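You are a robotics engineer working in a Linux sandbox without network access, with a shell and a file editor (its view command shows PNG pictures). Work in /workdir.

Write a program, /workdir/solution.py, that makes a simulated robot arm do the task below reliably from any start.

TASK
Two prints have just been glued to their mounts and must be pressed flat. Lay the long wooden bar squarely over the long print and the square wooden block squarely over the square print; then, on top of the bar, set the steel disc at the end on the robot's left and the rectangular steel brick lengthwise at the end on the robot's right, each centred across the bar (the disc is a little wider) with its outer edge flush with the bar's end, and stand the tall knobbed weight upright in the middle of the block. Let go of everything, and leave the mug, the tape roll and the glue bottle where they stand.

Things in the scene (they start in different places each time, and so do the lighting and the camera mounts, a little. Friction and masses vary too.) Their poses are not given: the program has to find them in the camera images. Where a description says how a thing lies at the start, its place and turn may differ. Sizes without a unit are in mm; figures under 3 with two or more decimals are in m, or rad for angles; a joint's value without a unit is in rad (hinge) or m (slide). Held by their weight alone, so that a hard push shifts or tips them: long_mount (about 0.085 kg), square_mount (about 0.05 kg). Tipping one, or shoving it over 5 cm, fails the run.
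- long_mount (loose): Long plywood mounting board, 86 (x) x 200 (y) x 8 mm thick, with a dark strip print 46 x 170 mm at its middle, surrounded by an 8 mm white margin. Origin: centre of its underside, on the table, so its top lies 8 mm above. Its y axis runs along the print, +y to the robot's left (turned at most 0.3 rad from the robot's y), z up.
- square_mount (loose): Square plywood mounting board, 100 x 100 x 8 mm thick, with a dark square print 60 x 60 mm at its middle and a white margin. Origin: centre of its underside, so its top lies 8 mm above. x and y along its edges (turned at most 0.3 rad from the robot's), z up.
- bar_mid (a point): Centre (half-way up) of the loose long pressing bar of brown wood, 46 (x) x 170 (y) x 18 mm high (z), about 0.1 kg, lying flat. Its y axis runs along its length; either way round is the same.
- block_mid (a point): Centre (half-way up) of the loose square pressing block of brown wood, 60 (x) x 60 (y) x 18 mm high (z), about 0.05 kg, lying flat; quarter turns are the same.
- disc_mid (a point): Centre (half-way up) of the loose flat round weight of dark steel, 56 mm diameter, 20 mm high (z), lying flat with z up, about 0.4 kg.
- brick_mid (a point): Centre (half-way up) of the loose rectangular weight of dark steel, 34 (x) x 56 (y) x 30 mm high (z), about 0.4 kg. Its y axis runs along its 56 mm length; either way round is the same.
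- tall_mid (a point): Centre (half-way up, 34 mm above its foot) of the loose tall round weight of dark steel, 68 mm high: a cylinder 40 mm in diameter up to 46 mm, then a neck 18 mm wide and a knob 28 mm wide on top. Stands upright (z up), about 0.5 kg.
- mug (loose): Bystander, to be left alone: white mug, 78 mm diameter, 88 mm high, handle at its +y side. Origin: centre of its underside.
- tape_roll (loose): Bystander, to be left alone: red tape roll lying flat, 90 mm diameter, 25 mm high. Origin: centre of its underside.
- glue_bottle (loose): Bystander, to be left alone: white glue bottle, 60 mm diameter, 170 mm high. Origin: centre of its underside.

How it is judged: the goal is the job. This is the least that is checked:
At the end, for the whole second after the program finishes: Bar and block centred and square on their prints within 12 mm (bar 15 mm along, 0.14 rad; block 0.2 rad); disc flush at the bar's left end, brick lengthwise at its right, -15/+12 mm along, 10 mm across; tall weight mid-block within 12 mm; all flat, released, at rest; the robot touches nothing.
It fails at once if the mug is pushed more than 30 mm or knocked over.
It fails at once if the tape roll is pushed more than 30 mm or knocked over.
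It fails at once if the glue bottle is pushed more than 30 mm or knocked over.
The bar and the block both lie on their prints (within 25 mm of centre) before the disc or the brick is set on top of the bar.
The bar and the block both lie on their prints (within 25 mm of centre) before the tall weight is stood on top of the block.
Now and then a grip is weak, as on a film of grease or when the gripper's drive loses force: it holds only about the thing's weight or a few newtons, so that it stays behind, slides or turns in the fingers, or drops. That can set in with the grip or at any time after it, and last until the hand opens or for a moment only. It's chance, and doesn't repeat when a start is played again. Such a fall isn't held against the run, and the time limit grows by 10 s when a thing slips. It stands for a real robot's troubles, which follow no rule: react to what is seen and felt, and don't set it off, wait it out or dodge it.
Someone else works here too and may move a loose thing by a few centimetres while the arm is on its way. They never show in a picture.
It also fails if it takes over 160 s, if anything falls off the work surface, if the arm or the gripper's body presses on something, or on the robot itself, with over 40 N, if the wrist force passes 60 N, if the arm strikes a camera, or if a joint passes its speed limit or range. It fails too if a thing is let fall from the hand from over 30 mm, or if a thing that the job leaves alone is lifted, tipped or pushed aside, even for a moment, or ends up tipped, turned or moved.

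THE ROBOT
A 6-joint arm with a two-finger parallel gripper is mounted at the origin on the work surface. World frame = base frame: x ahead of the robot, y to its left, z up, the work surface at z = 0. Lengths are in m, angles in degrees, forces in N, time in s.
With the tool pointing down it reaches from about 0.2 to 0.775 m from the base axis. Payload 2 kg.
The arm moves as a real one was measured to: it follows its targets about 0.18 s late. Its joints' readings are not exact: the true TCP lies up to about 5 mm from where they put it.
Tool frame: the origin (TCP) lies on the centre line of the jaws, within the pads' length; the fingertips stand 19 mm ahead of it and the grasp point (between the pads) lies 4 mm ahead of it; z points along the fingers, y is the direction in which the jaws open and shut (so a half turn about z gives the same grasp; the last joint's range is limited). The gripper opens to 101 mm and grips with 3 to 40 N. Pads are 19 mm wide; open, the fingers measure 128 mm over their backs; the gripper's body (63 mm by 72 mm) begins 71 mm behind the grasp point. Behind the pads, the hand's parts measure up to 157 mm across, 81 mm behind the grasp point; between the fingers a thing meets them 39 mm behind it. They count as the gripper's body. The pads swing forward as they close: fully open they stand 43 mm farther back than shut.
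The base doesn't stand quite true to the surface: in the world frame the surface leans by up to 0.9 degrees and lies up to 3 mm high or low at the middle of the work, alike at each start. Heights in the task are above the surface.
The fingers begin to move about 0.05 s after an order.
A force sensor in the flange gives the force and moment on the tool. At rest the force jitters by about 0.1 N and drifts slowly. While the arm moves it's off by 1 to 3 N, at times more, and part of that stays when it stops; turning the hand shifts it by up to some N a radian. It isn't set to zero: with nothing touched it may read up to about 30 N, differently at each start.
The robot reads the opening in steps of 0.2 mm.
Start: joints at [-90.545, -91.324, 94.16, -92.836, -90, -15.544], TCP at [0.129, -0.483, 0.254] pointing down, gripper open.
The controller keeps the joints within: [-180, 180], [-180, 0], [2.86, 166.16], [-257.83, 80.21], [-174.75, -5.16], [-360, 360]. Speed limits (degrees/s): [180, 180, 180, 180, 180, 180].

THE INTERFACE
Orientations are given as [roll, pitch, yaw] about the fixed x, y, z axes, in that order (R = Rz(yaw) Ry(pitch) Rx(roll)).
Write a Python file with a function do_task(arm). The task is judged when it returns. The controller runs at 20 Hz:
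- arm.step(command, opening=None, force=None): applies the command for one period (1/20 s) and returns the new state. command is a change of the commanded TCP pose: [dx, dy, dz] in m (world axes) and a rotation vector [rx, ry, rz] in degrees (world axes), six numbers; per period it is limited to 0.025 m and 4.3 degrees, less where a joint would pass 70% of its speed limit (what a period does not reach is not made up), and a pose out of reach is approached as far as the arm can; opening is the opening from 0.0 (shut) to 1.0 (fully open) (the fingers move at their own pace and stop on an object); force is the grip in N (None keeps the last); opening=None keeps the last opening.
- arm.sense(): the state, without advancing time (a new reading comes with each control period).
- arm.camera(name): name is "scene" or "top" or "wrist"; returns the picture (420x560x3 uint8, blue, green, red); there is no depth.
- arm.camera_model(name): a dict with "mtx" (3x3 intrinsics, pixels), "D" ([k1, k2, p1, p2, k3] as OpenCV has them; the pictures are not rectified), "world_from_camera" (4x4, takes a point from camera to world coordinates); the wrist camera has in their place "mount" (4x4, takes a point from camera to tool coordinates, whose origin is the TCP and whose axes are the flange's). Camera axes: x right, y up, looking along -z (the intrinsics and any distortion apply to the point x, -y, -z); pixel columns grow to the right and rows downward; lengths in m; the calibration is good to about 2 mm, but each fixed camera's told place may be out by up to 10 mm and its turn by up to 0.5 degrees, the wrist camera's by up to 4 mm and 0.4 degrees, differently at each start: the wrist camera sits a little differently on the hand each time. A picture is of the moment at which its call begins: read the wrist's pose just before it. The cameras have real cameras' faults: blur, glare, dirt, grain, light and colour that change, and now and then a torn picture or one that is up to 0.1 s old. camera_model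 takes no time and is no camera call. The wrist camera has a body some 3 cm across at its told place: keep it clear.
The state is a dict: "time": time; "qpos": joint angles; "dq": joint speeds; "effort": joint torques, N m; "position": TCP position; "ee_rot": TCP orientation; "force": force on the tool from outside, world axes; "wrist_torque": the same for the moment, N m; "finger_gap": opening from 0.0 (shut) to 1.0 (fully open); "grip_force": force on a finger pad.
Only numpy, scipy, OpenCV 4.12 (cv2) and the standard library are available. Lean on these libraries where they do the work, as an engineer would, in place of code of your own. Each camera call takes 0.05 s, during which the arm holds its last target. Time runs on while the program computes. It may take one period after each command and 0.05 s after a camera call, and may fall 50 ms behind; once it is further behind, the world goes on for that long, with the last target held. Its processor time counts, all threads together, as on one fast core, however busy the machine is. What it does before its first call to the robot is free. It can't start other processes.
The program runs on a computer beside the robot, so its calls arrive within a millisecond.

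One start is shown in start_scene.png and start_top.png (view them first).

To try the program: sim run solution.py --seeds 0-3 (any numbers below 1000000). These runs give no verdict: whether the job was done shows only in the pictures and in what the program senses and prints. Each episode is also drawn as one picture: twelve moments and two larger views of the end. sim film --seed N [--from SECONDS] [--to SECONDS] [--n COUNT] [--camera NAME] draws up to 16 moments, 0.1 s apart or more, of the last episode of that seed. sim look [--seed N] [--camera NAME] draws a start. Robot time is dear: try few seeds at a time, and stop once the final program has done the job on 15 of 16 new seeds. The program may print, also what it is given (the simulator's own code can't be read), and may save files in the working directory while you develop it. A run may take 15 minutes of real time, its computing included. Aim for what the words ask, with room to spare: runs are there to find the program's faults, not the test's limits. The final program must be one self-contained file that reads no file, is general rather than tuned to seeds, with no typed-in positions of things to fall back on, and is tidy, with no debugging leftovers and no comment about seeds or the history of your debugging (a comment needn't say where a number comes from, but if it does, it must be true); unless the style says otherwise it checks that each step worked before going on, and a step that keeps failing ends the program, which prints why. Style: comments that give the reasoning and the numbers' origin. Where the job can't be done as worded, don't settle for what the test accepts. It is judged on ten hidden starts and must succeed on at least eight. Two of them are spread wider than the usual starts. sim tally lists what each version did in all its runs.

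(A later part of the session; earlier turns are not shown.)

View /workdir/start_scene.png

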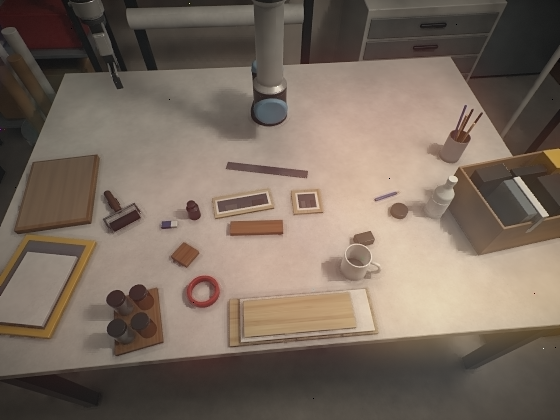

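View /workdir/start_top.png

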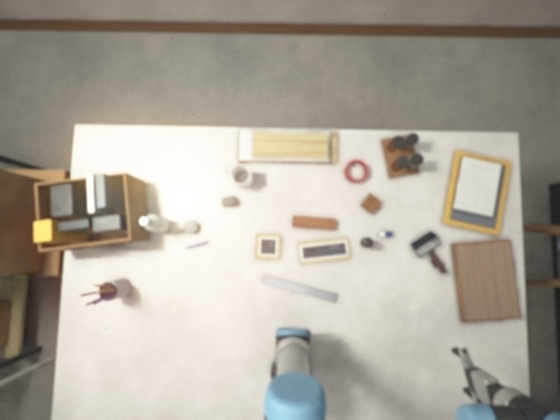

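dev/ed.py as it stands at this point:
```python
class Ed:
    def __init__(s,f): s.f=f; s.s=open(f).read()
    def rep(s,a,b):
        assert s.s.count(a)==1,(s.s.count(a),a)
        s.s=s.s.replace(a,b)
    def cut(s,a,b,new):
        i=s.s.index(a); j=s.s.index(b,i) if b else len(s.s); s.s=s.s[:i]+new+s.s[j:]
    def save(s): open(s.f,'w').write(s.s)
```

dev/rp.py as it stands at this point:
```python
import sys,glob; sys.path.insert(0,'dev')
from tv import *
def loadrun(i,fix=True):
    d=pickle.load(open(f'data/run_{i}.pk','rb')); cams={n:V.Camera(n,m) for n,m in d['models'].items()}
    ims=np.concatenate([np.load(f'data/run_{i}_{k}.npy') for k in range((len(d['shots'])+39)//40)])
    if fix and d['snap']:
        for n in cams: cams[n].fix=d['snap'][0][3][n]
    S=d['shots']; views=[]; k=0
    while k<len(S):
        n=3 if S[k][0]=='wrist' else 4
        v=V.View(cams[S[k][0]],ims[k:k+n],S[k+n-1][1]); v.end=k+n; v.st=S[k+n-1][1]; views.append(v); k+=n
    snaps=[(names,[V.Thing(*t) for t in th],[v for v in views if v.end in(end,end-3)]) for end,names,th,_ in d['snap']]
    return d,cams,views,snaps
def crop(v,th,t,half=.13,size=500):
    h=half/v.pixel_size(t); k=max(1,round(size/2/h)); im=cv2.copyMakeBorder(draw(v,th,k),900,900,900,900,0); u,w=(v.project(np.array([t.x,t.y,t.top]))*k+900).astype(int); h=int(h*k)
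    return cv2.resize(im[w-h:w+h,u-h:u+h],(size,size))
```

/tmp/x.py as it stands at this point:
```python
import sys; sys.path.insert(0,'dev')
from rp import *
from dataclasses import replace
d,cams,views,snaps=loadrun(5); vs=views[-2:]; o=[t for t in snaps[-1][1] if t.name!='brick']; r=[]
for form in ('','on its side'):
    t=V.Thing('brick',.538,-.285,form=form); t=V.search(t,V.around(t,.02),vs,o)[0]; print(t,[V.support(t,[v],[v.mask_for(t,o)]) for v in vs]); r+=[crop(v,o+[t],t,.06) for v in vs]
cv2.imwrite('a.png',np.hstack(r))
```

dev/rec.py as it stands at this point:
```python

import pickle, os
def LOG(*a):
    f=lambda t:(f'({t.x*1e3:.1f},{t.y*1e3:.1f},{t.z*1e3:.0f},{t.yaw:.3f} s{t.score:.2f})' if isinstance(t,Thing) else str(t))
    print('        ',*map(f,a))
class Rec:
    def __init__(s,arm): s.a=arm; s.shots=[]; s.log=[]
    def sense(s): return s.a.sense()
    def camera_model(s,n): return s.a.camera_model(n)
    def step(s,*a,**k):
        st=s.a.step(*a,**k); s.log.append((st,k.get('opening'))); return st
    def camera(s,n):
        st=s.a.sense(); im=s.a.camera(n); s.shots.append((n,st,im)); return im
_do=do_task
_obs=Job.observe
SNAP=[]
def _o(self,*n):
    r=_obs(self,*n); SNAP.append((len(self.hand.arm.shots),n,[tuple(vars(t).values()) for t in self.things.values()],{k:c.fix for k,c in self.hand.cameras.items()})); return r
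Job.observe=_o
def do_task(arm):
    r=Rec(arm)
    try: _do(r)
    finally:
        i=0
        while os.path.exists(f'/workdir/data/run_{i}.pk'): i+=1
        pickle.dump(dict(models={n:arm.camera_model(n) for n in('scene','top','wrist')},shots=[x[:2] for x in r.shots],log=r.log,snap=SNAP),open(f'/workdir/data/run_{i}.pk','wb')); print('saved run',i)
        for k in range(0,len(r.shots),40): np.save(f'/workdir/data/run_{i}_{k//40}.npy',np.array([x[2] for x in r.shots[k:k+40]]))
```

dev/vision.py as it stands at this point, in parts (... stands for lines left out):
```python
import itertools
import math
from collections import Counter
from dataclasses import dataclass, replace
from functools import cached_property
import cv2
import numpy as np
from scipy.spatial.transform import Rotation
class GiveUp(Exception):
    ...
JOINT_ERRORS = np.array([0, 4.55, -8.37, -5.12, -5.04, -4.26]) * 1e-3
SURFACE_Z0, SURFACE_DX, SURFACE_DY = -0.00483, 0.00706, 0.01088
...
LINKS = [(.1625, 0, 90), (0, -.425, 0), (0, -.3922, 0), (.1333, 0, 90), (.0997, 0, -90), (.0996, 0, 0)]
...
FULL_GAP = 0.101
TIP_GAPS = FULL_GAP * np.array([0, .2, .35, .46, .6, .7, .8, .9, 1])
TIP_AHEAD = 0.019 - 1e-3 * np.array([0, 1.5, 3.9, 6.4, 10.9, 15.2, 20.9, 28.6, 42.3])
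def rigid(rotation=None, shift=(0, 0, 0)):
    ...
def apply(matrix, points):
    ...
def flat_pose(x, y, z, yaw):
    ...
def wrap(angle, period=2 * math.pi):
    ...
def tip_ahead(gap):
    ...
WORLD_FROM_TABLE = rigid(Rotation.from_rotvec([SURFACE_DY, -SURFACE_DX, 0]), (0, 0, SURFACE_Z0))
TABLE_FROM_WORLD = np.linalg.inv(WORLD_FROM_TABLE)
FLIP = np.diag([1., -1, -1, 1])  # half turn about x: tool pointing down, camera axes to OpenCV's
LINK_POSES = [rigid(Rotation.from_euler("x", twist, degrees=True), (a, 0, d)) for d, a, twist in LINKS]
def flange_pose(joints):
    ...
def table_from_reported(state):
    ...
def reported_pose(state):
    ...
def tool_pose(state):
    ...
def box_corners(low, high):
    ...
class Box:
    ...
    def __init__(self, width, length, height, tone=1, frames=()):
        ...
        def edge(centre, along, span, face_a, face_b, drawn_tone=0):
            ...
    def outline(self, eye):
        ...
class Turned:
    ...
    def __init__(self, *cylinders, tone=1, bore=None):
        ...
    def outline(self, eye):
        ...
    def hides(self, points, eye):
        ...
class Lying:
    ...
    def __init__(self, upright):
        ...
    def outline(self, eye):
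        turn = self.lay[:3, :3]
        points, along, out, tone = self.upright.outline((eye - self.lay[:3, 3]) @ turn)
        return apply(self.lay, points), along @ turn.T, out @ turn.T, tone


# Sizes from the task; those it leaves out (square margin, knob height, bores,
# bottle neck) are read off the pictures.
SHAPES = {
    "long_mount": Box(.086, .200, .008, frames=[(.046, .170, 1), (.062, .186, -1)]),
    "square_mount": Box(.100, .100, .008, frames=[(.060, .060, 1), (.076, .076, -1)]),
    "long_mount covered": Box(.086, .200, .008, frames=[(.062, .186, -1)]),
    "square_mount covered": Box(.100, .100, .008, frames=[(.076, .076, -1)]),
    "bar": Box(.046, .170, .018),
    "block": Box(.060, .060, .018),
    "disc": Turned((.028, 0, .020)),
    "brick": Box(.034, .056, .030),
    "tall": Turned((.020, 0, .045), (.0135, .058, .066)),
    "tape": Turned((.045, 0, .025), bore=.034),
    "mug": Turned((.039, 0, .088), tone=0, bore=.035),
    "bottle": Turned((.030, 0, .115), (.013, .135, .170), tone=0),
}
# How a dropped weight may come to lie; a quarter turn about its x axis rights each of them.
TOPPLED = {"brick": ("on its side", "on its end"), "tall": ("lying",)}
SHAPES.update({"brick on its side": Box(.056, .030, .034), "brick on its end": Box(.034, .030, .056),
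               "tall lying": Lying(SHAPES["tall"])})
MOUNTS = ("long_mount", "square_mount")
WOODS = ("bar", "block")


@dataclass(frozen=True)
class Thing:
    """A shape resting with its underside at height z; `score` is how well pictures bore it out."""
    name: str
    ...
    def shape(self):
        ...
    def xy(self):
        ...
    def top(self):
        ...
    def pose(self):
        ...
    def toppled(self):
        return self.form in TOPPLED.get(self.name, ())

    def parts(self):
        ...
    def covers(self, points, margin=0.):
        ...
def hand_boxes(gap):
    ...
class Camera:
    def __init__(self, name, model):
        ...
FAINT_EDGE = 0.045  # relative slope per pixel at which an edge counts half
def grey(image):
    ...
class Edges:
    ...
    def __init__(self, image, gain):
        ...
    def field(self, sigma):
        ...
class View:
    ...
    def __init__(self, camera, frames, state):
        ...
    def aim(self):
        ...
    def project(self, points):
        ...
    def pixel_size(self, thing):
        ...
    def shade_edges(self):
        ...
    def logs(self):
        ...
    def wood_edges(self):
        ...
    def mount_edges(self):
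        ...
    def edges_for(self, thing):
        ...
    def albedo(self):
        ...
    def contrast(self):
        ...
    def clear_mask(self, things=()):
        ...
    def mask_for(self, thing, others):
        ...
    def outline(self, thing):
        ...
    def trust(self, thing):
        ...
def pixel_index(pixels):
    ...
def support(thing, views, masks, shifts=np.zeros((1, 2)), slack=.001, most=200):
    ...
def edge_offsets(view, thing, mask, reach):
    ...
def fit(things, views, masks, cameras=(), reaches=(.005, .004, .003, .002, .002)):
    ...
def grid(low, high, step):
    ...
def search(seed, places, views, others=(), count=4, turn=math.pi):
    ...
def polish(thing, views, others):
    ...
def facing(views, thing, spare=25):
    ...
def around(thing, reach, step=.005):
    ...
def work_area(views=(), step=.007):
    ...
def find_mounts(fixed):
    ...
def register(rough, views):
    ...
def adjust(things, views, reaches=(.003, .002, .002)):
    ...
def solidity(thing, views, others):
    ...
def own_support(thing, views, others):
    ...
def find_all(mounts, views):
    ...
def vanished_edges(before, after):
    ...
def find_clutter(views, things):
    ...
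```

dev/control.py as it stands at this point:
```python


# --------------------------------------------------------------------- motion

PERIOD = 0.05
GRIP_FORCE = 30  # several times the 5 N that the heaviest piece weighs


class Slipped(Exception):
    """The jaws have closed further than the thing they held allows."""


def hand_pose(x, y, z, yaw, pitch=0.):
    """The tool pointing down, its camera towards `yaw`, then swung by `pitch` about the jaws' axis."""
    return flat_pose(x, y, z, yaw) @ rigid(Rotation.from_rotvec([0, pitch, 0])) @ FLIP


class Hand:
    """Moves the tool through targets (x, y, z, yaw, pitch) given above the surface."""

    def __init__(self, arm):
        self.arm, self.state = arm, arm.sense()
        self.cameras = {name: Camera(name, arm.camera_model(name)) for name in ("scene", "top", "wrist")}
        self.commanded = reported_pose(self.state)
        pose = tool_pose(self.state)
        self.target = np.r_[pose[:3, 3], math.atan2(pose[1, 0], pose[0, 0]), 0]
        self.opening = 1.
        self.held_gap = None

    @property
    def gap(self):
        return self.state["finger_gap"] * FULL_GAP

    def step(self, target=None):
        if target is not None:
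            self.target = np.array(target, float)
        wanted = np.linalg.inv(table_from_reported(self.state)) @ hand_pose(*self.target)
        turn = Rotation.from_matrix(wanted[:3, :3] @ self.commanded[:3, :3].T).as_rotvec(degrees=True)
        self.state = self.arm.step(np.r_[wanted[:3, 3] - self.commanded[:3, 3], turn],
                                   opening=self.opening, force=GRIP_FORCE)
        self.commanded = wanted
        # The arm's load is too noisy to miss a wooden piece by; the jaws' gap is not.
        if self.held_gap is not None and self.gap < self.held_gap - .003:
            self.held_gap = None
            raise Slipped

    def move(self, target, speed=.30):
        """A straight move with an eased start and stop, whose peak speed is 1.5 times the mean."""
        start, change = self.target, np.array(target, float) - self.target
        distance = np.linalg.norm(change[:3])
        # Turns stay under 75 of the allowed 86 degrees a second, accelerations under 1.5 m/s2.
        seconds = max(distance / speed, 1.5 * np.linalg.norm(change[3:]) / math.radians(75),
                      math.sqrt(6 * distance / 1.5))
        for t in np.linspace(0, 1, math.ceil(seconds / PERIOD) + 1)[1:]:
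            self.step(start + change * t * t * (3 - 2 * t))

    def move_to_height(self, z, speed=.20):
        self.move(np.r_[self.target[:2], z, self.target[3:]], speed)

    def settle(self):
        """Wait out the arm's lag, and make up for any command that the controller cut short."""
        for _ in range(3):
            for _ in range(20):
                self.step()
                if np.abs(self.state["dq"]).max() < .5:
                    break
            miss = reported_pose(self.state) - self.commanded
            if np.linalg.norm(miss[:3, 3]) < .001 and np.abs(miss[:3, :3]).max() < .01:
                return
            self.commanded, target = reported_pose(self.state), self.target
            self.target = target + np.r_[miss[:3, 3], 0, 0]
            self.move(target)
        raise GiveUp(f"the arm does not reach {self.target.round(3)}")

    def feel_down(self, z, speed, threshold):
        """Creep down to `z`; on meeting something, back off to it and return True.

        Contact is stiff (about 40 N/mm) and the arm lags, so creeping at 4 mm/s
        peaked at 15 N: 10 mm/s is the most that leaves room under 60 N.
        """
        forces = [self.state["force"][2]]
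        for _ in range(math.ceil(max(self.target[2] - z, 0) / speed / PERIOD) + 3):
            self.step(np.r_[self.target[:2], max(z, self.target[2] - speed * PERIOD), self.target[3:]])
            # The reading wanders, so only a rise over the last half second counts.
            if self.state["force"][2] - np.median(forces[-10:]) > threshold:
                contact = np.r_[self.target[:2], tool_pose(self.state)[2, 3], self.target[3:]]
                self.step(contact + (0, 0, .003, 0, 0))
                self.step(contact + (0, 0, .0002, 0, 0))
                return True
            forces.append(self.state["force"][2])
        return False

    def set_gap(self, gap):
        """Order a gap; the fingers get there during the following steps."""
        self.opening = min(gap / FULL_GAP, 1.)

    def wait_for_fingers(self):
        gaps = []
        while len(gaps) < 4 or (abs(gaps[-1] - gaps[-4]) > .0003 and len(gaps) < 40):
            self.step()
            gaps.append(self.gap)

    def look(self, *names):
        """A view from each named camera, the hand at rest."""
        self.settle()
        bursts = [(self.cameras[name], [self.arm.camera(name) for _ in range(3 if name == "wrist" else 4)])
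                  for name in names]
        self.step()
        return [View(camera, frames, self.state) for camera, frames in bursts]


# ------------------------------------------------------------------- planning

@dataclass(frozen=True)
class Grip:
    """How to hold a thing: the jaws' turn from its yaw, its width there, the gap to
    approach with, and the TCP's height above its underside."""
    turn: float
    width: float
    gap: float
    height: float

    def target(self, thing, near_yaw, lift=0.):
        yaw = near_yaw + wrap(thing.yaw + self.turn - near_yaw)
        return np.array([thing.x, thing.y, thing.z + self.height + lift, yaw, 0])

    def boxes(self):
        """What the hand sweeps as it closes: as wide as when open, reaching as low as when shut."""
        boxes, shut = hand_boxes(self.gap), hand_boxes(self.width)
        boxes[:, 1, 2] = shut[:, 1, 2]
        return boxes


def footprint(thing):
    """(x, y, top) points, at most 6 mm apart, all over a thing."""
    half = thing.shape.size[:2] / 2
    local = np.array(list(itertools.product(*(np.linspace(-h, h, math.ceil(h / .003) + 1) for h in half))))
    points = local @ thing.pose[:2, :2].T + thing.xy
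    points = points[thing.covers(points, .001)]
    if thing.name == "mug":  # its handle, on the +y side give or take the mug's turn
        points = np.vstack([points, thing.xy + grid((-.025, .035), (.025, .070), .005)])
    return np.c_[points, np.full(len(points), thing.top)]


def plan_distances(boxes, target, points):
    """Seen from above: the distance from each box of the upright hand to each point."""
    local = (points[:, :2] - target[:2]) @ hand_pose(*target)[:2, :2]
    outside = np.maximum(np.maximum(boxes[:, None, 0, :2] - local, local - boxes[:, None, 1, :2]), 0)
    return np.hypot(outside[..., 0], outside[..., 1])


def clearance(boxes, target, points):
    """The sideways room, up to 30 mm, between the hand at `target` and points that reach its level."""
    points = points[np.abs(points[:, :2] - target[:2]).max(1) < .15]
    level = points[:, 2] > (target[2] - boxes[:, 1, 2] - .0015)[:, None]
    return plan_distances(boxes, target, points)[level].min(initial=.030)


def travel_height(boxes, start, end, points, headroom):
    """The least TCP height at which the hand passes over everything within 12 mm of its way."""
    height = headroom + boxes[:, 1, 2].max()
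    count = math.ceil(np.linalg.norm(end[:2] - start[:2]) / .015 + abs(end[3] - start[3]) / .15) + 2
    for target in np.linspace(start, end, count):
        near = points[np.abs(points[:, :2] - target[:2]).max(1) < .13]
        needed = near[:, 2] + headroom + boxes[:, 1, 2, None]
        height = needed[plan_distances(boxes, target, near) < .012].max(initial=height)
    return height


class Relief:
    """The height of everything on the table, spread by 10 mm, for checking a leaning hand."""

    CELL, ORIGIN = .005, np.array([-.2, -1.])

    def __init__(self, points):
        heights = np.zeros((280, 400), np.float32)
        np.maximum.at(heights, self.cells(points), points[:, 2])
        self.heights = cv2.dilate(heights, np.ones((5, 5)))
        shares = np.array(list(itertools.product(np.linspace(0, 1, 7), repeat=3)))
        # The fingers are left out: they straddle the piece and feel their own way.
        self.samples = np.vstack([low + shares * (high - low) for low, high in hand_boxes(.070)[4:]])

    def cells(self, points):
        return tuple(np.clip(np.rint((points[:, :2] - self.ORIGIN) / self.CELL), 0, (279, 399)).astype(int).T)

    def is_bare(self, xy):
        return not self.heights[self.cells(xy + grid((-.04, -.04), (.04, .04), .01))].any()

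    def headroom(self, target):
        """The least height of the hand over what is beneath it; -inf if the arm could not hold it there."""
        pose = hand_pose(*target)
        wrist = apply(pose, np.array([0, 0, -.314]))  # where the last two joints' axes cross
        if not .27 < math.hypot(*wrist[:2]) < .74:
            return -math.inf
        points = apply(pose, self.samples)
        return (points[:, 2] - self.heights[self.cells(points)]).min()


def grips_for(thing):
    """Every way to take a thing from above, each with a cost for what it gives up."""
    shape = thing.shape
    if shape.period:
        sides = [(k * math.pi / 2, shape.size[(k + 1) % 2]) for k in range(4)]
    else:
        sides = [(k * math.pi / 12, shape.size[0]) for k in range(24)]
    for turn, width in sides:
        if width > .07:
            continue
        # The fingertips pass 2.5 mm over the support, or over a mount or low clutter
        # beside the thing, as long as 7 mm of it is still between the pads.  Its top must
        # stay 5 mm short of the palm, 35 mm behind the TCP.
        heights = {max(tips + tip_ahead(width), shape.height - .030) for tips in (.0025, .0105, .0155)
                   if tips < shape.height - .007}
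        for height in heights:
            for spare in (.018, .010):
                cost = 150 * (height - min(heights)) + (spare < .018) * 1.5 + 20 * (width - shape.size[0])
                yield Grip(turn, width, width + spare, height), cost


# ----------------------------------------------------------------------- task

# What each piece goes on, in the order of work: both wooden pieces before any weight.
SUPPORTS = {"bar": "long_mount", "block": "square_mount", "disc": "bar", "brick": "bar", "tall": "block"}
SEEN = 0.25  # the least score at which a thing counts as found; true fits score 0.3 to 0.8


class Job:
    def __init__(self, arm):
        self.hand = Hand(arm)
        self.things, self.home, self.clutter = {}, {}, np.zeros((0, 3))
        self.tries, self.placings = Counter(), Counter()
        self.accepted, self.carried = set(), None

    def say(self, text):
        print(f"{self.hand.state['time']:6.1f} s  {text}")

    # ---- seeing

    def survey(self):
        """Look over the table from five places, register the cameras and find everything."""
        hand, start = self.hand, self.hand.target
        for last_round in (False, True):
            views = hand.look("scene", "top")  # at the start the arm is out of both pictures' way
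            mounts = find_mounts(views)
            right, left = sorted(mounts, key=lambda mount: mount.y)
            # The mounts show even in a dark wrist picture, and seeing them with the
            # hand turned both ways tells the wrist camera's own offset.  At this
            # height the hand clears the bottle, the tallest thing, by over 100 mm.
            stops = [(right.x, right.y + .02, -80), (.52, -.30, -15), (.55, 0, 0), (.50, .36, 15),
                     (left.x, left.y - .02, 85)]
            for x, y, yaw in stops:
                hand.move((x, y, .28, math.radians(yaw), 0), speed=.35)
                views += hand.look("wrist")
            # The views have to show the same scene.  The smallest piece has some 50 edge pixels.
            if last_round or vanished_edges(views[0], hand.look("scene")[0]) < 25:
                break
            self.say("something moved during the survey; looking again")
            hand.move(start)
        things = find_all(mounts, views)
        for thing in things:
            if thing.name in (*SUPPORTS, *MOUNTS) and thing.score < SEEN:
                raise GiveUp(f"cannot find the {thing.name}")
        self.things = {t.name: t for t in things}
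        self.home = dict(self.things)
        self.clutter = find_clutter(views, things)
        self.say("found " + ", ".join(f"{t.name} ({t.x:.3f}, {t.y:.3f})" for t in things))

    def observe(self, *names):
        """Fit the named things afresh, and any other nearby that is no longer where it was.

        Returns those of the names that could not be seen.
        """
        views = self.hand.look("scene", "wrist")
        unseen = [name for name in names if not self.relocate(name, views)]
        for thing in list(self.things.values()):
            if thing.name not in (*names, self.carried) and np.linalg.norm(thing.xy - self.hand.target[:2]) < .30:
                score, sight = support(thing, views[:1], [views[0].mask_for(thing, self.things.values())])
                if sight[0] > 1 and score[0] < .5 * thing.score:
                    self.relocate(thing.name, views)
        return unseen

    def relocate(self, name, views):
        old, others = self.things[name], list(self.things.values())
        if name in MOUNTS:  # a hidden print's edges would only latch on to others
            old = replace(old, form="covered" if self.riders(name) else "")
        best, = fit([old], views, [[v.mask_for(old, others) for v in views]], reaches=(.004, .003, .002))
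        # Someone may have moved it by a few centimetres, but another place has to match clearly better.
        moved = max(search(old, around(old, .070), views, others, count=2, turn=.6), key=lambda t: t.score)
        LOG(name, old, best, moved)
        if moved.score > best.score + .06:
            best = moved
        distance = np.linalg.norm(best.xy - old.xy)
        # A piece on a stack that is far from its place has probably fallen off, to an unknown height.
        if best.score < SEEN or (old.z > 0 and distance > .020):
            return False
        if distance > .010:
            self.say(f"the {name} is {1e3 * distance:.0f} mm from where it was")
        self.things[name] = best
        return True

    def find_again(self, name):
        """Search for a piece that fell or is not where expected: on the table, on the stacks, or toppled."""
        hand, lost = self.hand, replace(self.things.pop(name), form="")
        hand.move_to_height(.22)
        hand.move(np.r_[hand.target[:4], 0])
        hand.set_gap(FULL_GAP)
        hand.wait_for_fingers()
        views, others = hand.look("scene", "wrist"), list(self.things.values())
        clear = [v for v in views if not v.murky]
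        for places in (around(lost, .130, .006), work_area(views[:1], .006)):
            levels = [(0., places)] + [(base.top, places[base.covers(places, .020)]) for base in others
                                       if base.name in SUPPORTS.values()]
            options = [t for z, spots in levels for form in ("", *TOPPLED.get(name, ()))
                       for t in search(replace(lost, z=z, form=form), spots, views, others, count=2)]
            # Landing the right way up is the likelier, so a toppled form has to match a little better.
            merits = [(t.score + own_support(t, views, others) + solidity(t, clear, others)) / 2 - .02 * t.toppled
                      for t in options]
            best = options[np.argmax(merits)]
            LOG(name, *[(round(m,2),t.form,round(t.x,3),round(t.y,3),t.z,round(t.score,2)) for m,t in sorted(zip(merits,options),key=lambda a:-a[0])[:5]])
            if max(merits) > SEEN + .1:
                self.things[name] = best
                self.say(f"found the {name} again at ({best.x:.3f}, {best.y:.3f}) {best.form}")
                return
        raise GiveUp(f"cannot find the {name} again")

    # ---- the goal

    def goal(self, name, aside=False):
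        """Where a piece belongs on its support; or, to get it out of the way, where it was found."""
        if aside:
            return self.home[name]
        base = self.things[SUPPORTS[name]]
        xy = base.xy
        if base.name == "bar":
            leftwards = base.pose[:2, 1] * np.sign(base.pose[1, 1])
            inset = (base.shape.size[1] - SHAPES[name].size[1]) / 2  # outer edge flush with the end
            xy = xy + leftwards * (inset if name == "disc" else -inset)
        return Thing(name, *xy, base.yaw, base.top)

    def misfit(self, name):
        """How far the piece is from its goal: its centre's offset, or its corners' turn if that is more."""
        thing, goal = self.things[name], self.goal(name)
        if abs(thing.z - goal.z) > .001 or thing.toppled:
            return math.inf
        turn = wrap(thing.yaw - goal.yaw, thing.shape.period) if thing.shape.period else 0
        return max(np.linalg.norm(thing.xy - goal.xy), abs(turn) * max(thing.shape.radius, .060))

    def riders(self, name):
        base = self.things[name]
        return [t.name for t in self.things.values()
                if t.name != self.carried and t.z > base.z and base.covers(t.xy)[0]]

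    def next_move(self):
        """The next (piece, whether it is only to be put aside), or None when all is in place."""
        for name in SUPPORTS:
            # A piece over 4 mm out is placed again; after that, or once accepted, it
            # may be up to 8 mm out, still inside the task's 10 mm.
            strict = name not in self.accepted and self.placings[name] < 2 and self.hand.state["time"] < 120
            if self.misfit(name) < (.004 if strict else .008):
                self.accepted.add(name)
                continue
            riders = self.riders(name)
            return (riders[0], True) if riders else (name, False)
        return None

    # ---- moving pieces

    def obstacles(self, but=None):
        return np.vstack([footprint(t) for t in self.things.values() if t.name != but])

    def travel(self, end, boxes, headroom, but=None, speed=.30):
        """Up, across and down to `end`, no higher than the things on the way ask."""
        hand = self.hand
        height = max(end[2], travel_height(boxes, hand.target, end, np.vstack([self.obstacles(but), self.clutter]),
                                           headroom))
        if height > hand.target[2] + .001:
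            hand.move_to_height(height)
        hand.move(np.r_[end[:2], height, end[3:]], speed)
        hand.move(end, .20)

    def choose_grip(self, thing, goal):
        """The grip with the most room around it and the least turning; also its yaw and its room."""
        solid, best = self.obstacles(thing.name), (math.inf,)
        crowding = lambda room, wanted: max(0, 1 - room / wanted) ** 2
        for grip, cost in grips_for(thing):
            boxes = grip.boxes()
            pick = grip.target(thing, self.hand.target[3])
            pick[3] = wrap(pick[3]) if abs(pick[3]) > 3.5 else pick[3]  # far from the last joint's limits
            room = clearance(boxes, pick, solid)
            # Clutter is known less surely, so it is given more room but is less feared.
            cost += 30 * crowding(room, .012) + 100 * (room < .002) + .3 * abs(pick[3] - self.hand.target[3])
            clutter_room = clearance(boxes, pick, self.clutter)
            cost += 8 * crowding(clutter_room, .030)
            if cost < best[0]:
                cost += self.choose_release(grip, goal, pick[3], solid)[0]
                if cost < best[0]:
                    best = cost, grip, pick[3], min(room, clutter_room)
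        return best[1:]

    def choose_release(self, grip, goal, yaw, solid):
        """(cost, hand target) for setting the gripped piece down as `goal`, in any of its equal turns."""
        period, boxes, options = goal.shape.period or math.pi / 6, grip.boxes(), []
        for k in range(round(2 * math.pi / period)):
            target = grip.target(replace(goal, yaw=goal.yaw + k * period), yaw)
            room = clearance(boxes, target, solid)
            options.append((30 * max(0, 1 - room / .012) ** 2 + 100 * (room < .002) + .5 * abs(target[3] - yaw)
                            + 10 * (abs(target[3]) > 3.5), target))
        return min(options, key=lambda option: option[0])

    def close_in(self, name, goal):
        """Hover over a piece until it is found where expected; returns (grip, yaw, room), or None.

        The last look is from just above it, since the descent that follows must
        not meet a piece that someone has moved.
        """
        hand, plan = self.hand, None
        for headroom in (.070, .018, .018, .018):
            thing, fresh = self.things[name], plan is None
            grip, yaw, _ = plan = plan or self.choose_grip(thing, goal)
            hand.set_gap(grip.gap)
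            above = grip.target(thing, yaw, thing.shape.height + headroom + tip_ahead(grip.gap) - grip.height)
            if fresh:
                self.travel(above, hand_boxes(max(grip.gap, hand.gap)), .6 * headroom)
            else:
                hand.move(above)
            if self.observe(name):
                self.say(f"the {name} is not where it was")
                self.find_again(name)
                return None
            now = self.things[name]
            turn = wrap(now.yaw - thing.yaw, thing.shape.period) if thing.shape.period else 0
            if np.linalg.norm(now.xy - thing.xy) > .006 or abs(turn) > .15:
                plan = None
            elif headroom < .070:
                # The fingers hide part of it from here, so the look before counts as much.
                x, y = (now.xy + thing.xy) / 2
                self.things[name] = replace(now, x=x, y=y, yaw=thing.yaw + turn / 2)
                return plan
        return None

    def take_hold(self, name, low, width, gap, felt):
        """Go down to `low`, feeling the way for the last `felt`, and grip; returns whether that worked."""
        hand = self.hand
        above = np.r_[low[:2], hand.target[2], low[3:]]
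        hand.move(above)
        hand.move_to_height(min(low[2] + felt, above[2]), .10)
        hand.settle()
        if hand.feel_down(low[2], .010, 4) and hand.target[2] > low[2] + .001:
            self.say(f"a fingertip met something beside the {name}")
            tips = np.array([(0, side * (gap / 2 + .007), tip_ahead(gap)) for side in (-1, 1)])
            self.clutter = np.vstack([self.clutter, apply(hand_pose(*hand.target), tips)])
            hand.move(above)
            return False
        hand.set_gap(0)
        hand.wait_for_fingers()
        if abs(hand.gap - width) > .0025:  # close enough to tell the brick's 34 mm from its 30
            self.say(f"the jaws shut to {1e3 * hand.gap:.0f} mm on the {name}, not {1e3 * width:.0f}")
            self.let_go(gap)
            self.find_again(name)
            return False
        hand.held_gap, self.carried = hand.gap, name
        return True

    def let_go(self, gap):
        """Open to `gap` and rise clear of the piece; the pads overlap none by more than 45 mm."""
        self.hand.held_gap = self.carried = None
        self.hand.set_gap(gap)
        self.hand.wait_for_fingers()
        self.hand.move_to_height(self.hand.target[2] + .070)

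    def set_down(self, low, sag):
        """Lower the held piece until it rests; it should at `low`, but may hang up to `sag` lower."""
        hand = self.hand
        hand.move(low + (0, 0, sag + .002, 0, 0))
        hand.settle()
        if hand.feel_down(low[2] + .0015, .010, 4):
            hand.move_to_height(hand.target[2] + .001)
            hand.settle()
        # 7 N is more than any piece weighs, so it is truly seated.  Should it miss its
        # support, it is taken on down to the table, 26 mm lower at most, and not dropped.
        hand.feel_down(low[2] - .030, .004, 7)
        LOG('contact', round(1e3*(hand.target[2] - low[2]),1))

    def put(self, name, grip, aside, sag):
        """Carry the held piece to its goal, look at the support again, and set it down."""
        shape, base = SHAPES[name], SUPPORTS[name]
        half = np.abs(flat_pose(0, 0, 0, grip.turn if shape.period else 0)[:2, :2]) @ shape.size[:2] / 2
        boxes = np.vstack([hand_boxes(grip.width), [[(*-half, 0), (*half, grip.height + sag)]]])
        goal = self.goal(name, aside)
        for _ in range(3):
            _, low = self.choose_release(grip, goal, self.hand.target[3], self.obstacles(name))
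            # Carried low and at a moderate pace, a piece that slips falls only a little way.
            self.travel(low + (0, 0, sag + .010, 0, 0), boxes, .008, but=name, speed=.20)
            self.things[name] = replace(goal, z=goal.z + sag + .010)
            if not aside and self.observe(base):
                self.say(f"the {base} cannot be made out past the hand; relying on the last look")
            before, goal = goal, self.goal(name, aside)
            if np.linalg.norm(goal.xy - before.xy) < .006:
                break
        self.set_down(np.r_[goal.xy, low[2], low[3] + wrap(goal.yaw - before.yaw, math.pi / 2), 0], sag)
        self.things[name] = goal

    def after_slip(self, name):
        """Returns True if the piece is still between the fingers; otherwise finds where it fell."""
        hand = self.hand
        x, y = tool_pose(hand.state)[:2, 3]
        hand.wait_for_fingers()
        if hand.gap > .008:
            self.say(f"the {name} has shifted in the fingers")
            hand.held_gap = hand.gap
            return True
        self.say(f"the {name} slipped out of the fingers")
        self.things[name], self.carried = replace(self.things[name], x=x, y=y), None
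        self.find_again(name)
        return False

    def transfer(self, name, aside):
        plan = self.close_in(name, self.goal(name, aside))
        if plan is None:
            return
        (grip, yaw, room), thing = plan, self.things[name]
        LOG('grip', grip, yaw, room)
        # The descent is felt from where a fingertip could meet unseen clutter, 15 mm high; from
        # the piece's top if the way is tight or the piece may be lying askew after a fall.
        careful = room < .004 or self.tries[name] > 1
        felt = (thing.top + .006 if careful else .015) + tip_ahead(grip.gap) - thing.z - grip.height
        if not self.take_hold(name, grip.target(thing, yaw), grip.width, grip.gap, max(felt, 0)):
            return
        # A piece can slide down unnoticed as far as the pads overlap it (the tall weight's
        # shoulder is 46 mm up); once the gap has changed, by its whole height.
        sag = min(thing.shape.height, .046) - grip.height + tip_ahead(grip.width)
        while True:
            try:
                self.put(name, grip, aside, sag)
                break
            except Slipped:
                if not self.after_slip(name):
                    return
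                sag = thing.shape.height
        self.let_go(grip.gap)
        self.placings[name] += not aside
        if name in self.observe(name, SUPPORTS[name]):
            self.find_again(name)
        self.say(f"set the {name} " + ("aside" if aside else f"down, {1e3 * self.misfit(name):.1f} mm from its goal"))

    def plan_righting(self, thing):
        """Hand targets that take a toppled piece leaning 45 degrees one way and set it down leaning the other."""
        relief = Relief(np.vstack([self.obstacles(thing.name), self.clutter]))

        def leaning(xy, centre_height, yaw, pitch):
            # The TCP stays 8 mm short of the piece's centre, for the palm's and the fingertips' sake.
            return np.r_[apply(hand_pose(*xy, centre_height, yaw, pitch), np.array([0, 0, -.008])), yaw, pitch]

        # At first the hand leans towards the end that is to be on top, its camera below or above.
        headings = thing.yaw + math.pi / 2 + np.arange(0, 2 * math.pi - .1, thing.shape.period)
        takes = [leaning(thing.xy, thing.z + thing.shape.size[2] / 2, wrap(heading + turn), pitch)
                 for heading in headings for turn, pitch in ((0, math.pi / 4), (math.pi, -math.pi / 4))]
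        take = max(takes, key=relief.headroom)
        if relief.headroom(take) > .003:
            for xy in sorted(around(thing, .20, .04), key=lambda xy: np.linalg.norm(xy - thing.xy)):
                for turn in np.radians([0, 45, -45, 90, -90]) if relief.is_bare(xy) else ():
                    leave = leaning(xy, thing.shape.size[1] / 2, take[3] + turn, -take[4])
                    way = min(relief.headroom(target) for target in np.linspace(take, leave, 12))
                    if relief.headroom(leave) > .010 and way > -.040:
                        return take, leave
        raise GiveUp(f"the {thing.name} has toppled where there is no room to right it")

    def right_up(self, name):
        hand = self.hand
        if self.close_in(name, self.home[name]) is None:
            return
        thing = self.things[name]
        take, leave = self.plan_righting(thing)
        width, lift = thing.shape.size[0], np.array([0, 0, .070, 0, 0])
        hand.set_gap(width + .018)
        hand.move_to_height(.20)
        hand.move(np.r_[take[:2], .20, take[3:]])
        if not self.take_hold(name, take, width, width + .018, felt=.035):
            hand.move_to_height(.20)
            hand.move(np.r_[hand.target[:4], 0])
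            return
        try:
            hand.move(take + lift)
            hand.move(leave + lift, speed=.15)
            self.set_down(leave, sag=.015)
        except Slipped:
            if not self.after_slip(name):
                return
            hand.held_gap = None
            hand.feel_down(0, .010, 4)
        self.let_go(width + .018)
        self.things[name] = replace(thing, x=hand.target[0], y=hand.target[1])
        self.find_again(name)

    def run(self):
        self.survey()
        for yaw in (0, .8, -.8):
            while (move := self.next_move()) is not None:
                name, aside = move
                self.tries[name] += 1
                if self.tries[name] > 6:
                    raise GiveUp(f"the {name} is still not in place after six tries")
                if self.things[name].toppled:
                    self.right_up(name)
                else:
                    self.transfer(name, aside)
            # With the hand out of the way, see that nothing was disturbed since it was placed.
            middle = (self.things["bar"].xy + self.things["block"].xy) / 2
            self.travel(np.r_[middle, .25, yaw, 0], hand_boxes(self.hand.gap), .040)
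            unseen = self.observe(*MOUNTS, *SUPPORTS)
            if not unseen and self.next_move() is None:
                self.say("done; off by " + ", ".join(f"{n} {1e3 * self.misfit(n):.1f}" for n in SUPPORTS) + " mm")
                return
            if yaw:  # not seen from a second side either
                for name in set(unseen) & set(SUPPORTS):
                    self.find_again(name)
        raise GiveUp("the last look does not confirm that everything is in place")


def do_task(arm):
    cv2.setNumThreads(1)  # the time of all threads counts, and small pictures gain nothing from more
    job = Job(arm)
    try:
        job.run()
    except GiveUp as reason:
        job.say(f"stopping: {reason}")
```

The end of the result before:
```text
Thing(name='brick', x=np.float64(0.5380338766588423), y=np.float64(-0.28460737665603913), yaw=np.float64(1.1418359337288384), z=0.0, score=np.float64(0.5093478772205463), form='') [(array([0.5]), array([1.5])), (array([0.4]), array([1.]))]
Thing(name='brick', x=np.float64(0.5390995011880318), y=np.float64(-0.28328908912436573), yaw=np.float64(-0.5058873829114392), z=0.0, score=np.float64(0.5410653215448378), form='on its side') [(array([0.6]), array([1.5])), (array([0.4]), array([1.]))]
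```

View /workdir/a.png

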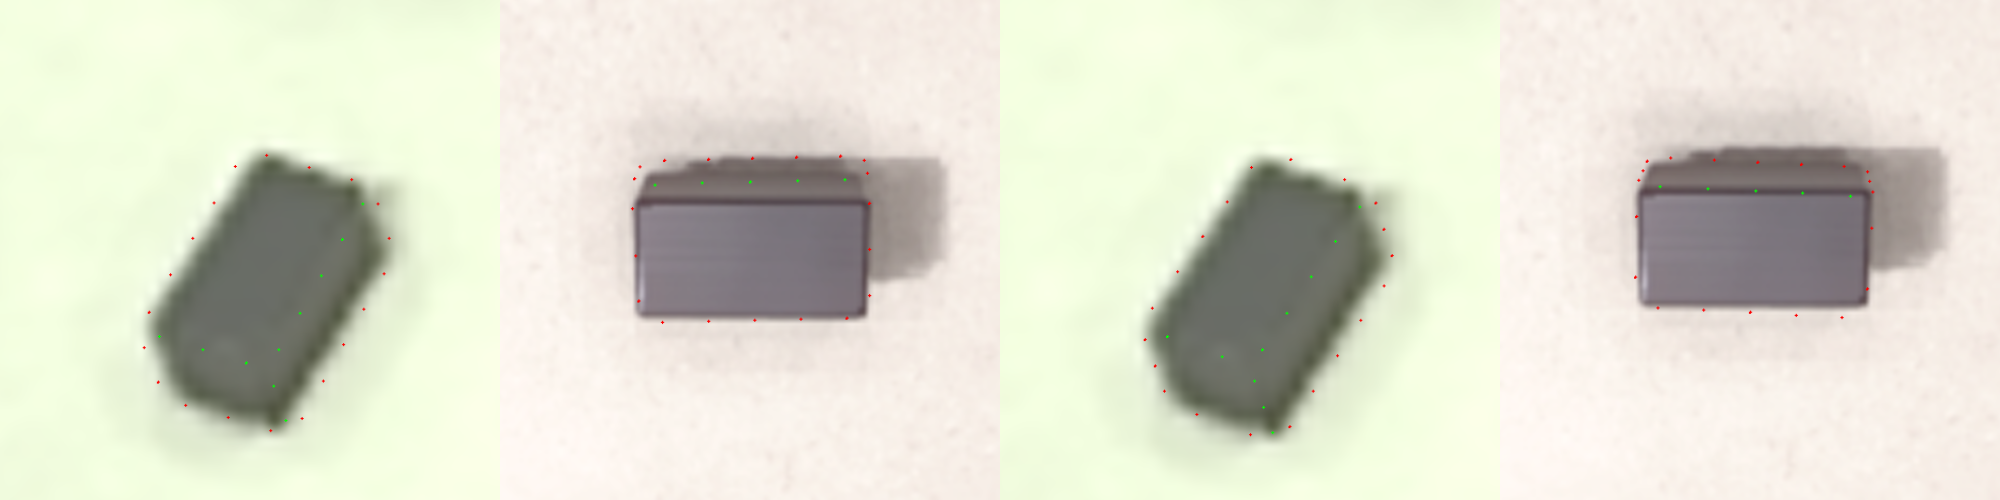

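```bash
cd /workdir; python3 - <<'E'
import pickle,numpy as np
for i in (2,3,4,5):
    L=pickle.load(open(f'data/run_{i}.pk','rb'))['log']
    g=np.array([(s['time'],s['finger_gap']*101,s['grip_force']) for s,o in L if o==0])
    for seg in np.split(g,np.where(np.diff(g[:,0])>3)[0]+1): print(i,round(seg[0,0],1),'gap',seg[20:,1].min().round(1),seg[20:,1].max().round(1),'force',seg[20:,2].min().round(1),np.median(seg[20:,2]).round(1))
import sys; sys.path.insert(0,'dev')
from ed import Ed
e=Ed('dev/vision.py')
e.cut('# How a dropped weight','MOUNTS = ("long','''# How a dropped weight may come to lie; a quarter turn about its x axis rights each of them.
SHAPES.update({"brick on its side": Box(.056, .030, .034), "brick on its end": Box(.034, .030, .056),
               "tall lying": Lying(SHAPES["tall"])})
# The forms to look for after a fall.  On its side the brick looks as it does upright: only the jaws can tell.
FALLEN_FORMS = {"brick": ("", "on its end"), "tall": ("", "lying")}
''')
e.rep('return self.form in TOPPLED.get(self.name, ())','return self.form not in ("", "covered")')
e.save()
e=Ed('dev/control.py')
e.rep('for form in ("", *TOPPLED.get(name, ()))','for form in FALLEN_FORMS.get(name, [""])')
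e.cut("            # Landing the right way up","            best = options[","""            # What stands where the survey saw clutter most likely is that clutter.
            merits = [(t.score + own_support(t, views, others) + solidity(t, clear, others)) / 2
                      - .25 * min(t.covers(self.clutter[:, :2]).sum() / 10, 1) for t in options]
""")
e.rep("            if max(merits) > SEEN + .1:","            if max(merits) > .33:  # true finds on a stack came to 0.35 and more, on the table to 0.5")
e.rep("                self.things[name] = best\n                self.say(f\"found the","                self.things[name] = best\n                self.fallen.add(name)\n                self.say(f\"found the")
e.rep("self.accepted, self.carried = set(), None","self.accepted, self.fallen, self.carried = set(), set(), None")
e.rep('''            room = clearance(boxes, pick, solid)
''','''            room = clearance(boxes, pick, solid)
            if thing.name in self.fallen and grip.width > thing.shape.size[:2].min():
                cost += 10  # only the narrow grip tells whether the brick is on its side
''')
e.rep('''        if abs(hand.gap - width) > .0025:  # close enough to tell the brick's 34 mm from its 30
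            self.say(f"the jaws shut to {1e3 * hand.gap:.0f} mm on the {name}, not {1e3 * width:.0f}")
            self.let_go(gap)
            self.find_again(name)
            return False
''','''        felt_width, thing = hand.gap, self.things[name]
        if abs(felt_width - width) > .002:  # half the difference between the brick's 34 and 30 mm
            self.say(f"the jaws shut to {1e3 * felt_width:.0f} mm on the {name}, not {1e3 * width:.0f}")
            self.let_go(gap)
            if name == "brick" and not thing.toppled and abs(felt_width - thing.shape.height) < .002:
                self.things[name] = replace(thing, form="on its side", yaw=thing.yaw + math.pi / 2)
            else:
                self.find_again(name)
            return False
''')
e.rep('''            for _ in range(20):
                self.step()
                if np.abs(self.state["dq"]).max() < .5:
''','''            for waited in range(20):
                self.step()
                if waited >= 3 and np.abs(self.state["dq"]).max() < .5:
''')
e.rep("careful = room < .004 or self.tries[name] > 1","careful = room < .004 or name in self.fallen")
e.save()
E
cat > dev/build.sh <<'E'
cd /workdir
cat dev/vision.py dev/control.py dev/rec.py > dev/try.py
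(cat dev/head.txt; cat dev/vision.py dev/control.py) | grep -vE '^\s*(LOG\(|DEBUG)' > solution.py
python3 -c "import ast;ast.parse(open('solution.py').read())"; awk 'length>120{print "long",NR}' solution.py
E
cat > dev/head.txt <<'E'
"""Press two prints: lay the bar and the block on them, then load these with three weights.

Seeing.  Every known thing is a 3D edge model, fitted to all cameras at once.  The
scene camera is sharp but told its place only roughly; the wrist camera is tied to
the robot but is sometimes so underexposed that only the mounts show well.  So a
survey first registers the cameras to each other on the mounts.

Doing.  Each piece is looked at again just before it is gripped, its support just
before it is set down, and the result afterwards.  Whatever is not in place, after a
slip or a shove, is found again and placed again.

Lengths are in m and angles in rad unless said otherwise.
"""
E
bash dev/build.sh; sim run solution.py --seeds 100-103 | cut -c1-260
```

```text
2 17.8 gap 45.2 45.2 force 29.8 29.8
2 30.3 gap 45.4 45.6 force 16.7 22.2
2 44.2 gap 59.2 59.2 force 33.3 33.3
2 56.4 gap 54.8 54.8 force 32.3 32.3
2 71.2 gap 55.6 55.6 force 32.8 32.8
2 84.6 gap 38.3 38.3 force 30.1 30.1
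3 18.1 gap 45.2 45.2 force 29.6 29.6
3 31.1 gap 59.2 59.2 force 33.5 33.5
3 44.5 gap 54.8 54.8 force 32.1 32.1
3 60.3 gap 33.3 33.3 force 29.8 29.9
3 74.1 gap 38.6 38.6 force 29.3 29.3
4 18.2 gap 45.2 45.2 force 30.7 30.7
4 30.6 gap 59.2 59.4 force 32.7 32.7
4 45.3 gap 54.6 54.6 force 35.4 35.4
4 61.0 gap 55.4 55.4 force 34.6 34.6
4 76.9 gap 38.6 38.6 force 29.2 29.2
5 44.4 gap 38.1 38.1 force 29.7 29.9
5 67.6 gap 38.1 38.1 force 28.7 29.3
5 90.0 gap 55.4 55.4 force 32.2 32.3
seed 100: ran (92.16 s, 5.86 s of it while the program computed)
  peaks (forces smoothed over 0.04 s; joint_speed as a share of its limit): {'wrist_N': 10.9, 'joint_speed': 0.57}
  printed:
      11.8 s  found long_mount (0.547, 0.112), square_mount (0.431, -0.082), bar (0.677, 0.077), tape (0.735, -0.252), mug (0.745, 0.228), bottle (0.545, 0.515), block (0.477, 0.259), disc (0.428, -0.465), brick (0.590, 0.356), tall (0.560, -0.342)
      28.3 s  set the bar down, 0.3 mm from its goal
      42.0 s  set the block down, 0.5 mm from its goal
      57.4 s  set the disc down, 0.8 mm from its goal
      71.5 s  set the brick down, 0.6 mm from its goal
      85.5 s  set the tall down, 0.5 mm from its goal
      90.6 s  done; off by bar 1.0, block 1.1, disc 1.4, brick 0.5, tall 0.4 mm
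seed 101: ran (90.11 s, 6.16 s of it while the program computed)
  peaks (forces smoothed over 0.04 s; joint_speed as a share of its limit): {'wrist_N': 10.57, 'joint_speed': 0.53}
  printed:
      11.8 s  found long_mount (0.469, -0.119), square_mount (0.436, 0.173), bar (0.581, 0.138), tape (0.711, -0.202), mug (0.725, 0.228), bottle (0.557, 0.524), block (0.486, 0.430), disc (0.585, -0.343), brick (0.431, -0.407), tall (0.456, 0.279)
      29.3 s  set the bar down, 0.5 mm from its goal
      43.6 s  set the block down, 0.3 mm from its goal
      57.4 s  set the disc down, 0.7 mm from its goal
      72.0 s  set the brick down, 1.3 mm from its goal
      85.3 s  set the tall down, 0.6 mm from its goal
      88.6 s  done; off by bar 0.8, block 0.8, disc 0.7, brick 2.2, tall 0.6 mm
seed 102: ran (88.56 s, 4.96 s of it while the program computed)
  peaks (forces smoothed over 0.04 s; joint_speed as a share of its limit): {'wrist_N': 10.19, 'joint_speed': 0.49}; upsets: ['bar was moved 26 mm at 15.6 s']
  printed:
      11.2 s  found long_mount (0.564, 0.246), square_mount (0.419, -0.177), bar (0.623, 0.027), tape (0.774, -0.244), mug (0.737, 0.280), bottle (0.415, 0.628), block (0.448, 0.344), disc (0.550, 0.438), brick (0.643, -0.279), tall (0.483, -0.456)
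      16.9 s  the bar is 26 mm from where it was
      27.3 s  set the bar down, 0.6 mm from its goal
      40.7 s  set the block down, 0.6 mm from its goal
      54.0 s  set the disc down, 0.8 mm from its goal
      69.7 s  set the brick down, 1.0 mm from its goal
      84.5 s  set the tall down, 0.8 mm from its goal
      87.0 s  done; off by bar 1.1, block 1.0, disc 1.0, brick 0.8, tall 0.6 mm
seed 103: ran (105.93 s, 5.58 s of it while the program computed)
  peaks (forces smoothed over 0.04 s; joint_speed as a share of its limit): {'wrist_N': 11.3, 'joint_speed': 0.54}; upsets: ['bar was moved 18 mm at 30.9 s']
  printed:
      11.8 s  something moved during the survey; looking again
      26.2 s  found long_mount (0.434, -0.098), square_mount (0.578, 0.169), bar (0.575, -0.024), tape (0.697, -0.217), mug (0.747, 0.269), bottle (0.534, 0.513), block (0.500, -0.406), disc (0.373, 0.341), brick (0.535, -0.249), tall (0.468, 0.406)
      32.2 s  the bar is 18 mm from where it was
      42.2 s  set the bar down, 0.3 mm from its goal
      56.5 s  set the block down, 0.3 mm from its goal
      69.9 s  set the disc down, 0.6 mm from its goal
      84.8 s  set the brick down, 0.8 mm from its goal
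      99.7 s  set the tall down, 0.6 mm from its goal
     104.4 s  done; off by bar 0.9, block 0.4, disc 1.0, brick 1.7, tall 1.4 mm
seed 100 drawn, picture: /workdir/pics/film_24_100.png
seed 101 drawn, picture: /workdir/pics/film_24_101.png
seed 102 drawn, picture: /workdir/pics/film_24_102.png
seed 103 drawn, picture: /workdir/pics/film_24_103.png
4 run
```

```bash
cd /workdir; cat > dev/sv.py <<'E'

Job.run=Job.survey
E
cat dev/try.py dev/sv.py > dev/try3.py; sim run dev/try3.py --seeds 102 | cut -c1-260
cat > /tmp/x.py <<'E'
import sys; sys.path.insert(0,'dev')
from rp import *
d,cams,views,snaps=loadrun(6,False); vs=views[:7]; th=V.find_all(V.find_mounts(vs[:2]),vs); print(vs[2].murky)
o=[t for t in th if t.name not in('bottle','block','disc','brick','tall')]; cl=[v for v in vs if not v.murky]
for t in V.search(V.Thing('bottle',0,0),V.work_area(),cl,o,count=8): print(t.xy*1e3,t.score,[(v.camera.name,np.ravel(V.support(t,[v],[v.mask_for(t,o)]))*10) for v in V.facing(vs,t)])
t=V.Thing('bottle',.5,.53)
cv2.imwrite('a.png',np.hstack([crop(v,th,t,.2,660) for v in (vs[0],vs[1],vs[5])]))
E
python3 /tmp/x.py
```

View /workdir/a.png

```text
seed 102: ran (15.76 s, 3.51 s of it while the program computed)
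  peaks (forces smoothed over 0.04 s; joint_speed as a share of its limit): {'wrist_N': 1.23, 'joint_speed': 0.49}
  printed:
      11.2 s  found long_mount (0.564, 0.246), square_mount (0.419, -0.177), bar (0.623, 0.027), tape (0.774, -0.244), mug (0.737, 0.280), bottle (0.415, 0.628), block (0.448, 0.344), disc (0.550, 0.438), brick (0.643, -0.279), tall (0.483, -0.456)
    saved run 6
seed 102 drawn, picture: /workdir/pics/film_25_102.png
1 run
False
[416.3 626.2] 0.21671891896790157 [('scene', array([ 2., 15.])), ('top', array([1., 3.])), ('wrist', array([1.8, 4.2]))]
[ 638.1 -276.8] 0.13783014387967857 [('scene', array([ 0.7, 15. ])), ('top', array([0.4, 3. ])), ('wrist', array([1. , 2.5])), ('wrist', array([1.8, 9.8])), ('wrist', array([0.8, 3. ])), ('wrist', array([0., 0.]))]
[ 635.4 -284. ] 0.13643521580728604 [('scene', array([ 1.1, 15. ])), ('top', array([0.1, 3. ])), ('wrist', array([1.1, 2.2])), ('wrist', array([ 1.5, 10. ])), ('wrist', array([0.5, 2.7])), ('wrist', array([0., 0.]))]
[547.8 441.8] 0.11284905543800723 [('scene', array([ 1.2, 15. ])), ('top', array([0.4, 3. ])), ('wrist', array([0., 0.])), ('wrist', array([ 0.8, 10. ]))]
[561.6 431. ] 0.10183282880210637 [('scene', array([ 0.5, 15. ])), ('top', array([0.1, 3. ])), ('wrist', array([0., 0.])), ('wrist', array([ 1.7, 10. ]))]
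[ 478.4 -445.9] 0.072679803829949 [('scene', array([ 0.5, 15. ])), ('top', array([-0.1,  3. ])), ('wrist', array([ 1.1, 10. ]))]
[565.4 418.5] 0.06899041031537041 [('scene', array([ 0.3, 15. ])), ('top', array([-0.1,  3. ])), ('wrist', array([0., 0.])), ('wrist', array([ 1.3, 10. ]))]
[ 402. -529.] 0.04517644448889376 [('scene', array([ 0.1, 15. ])), ('top', array([0.2, 3. ])), ('wrist', array([0.8, 8.3]))]
```

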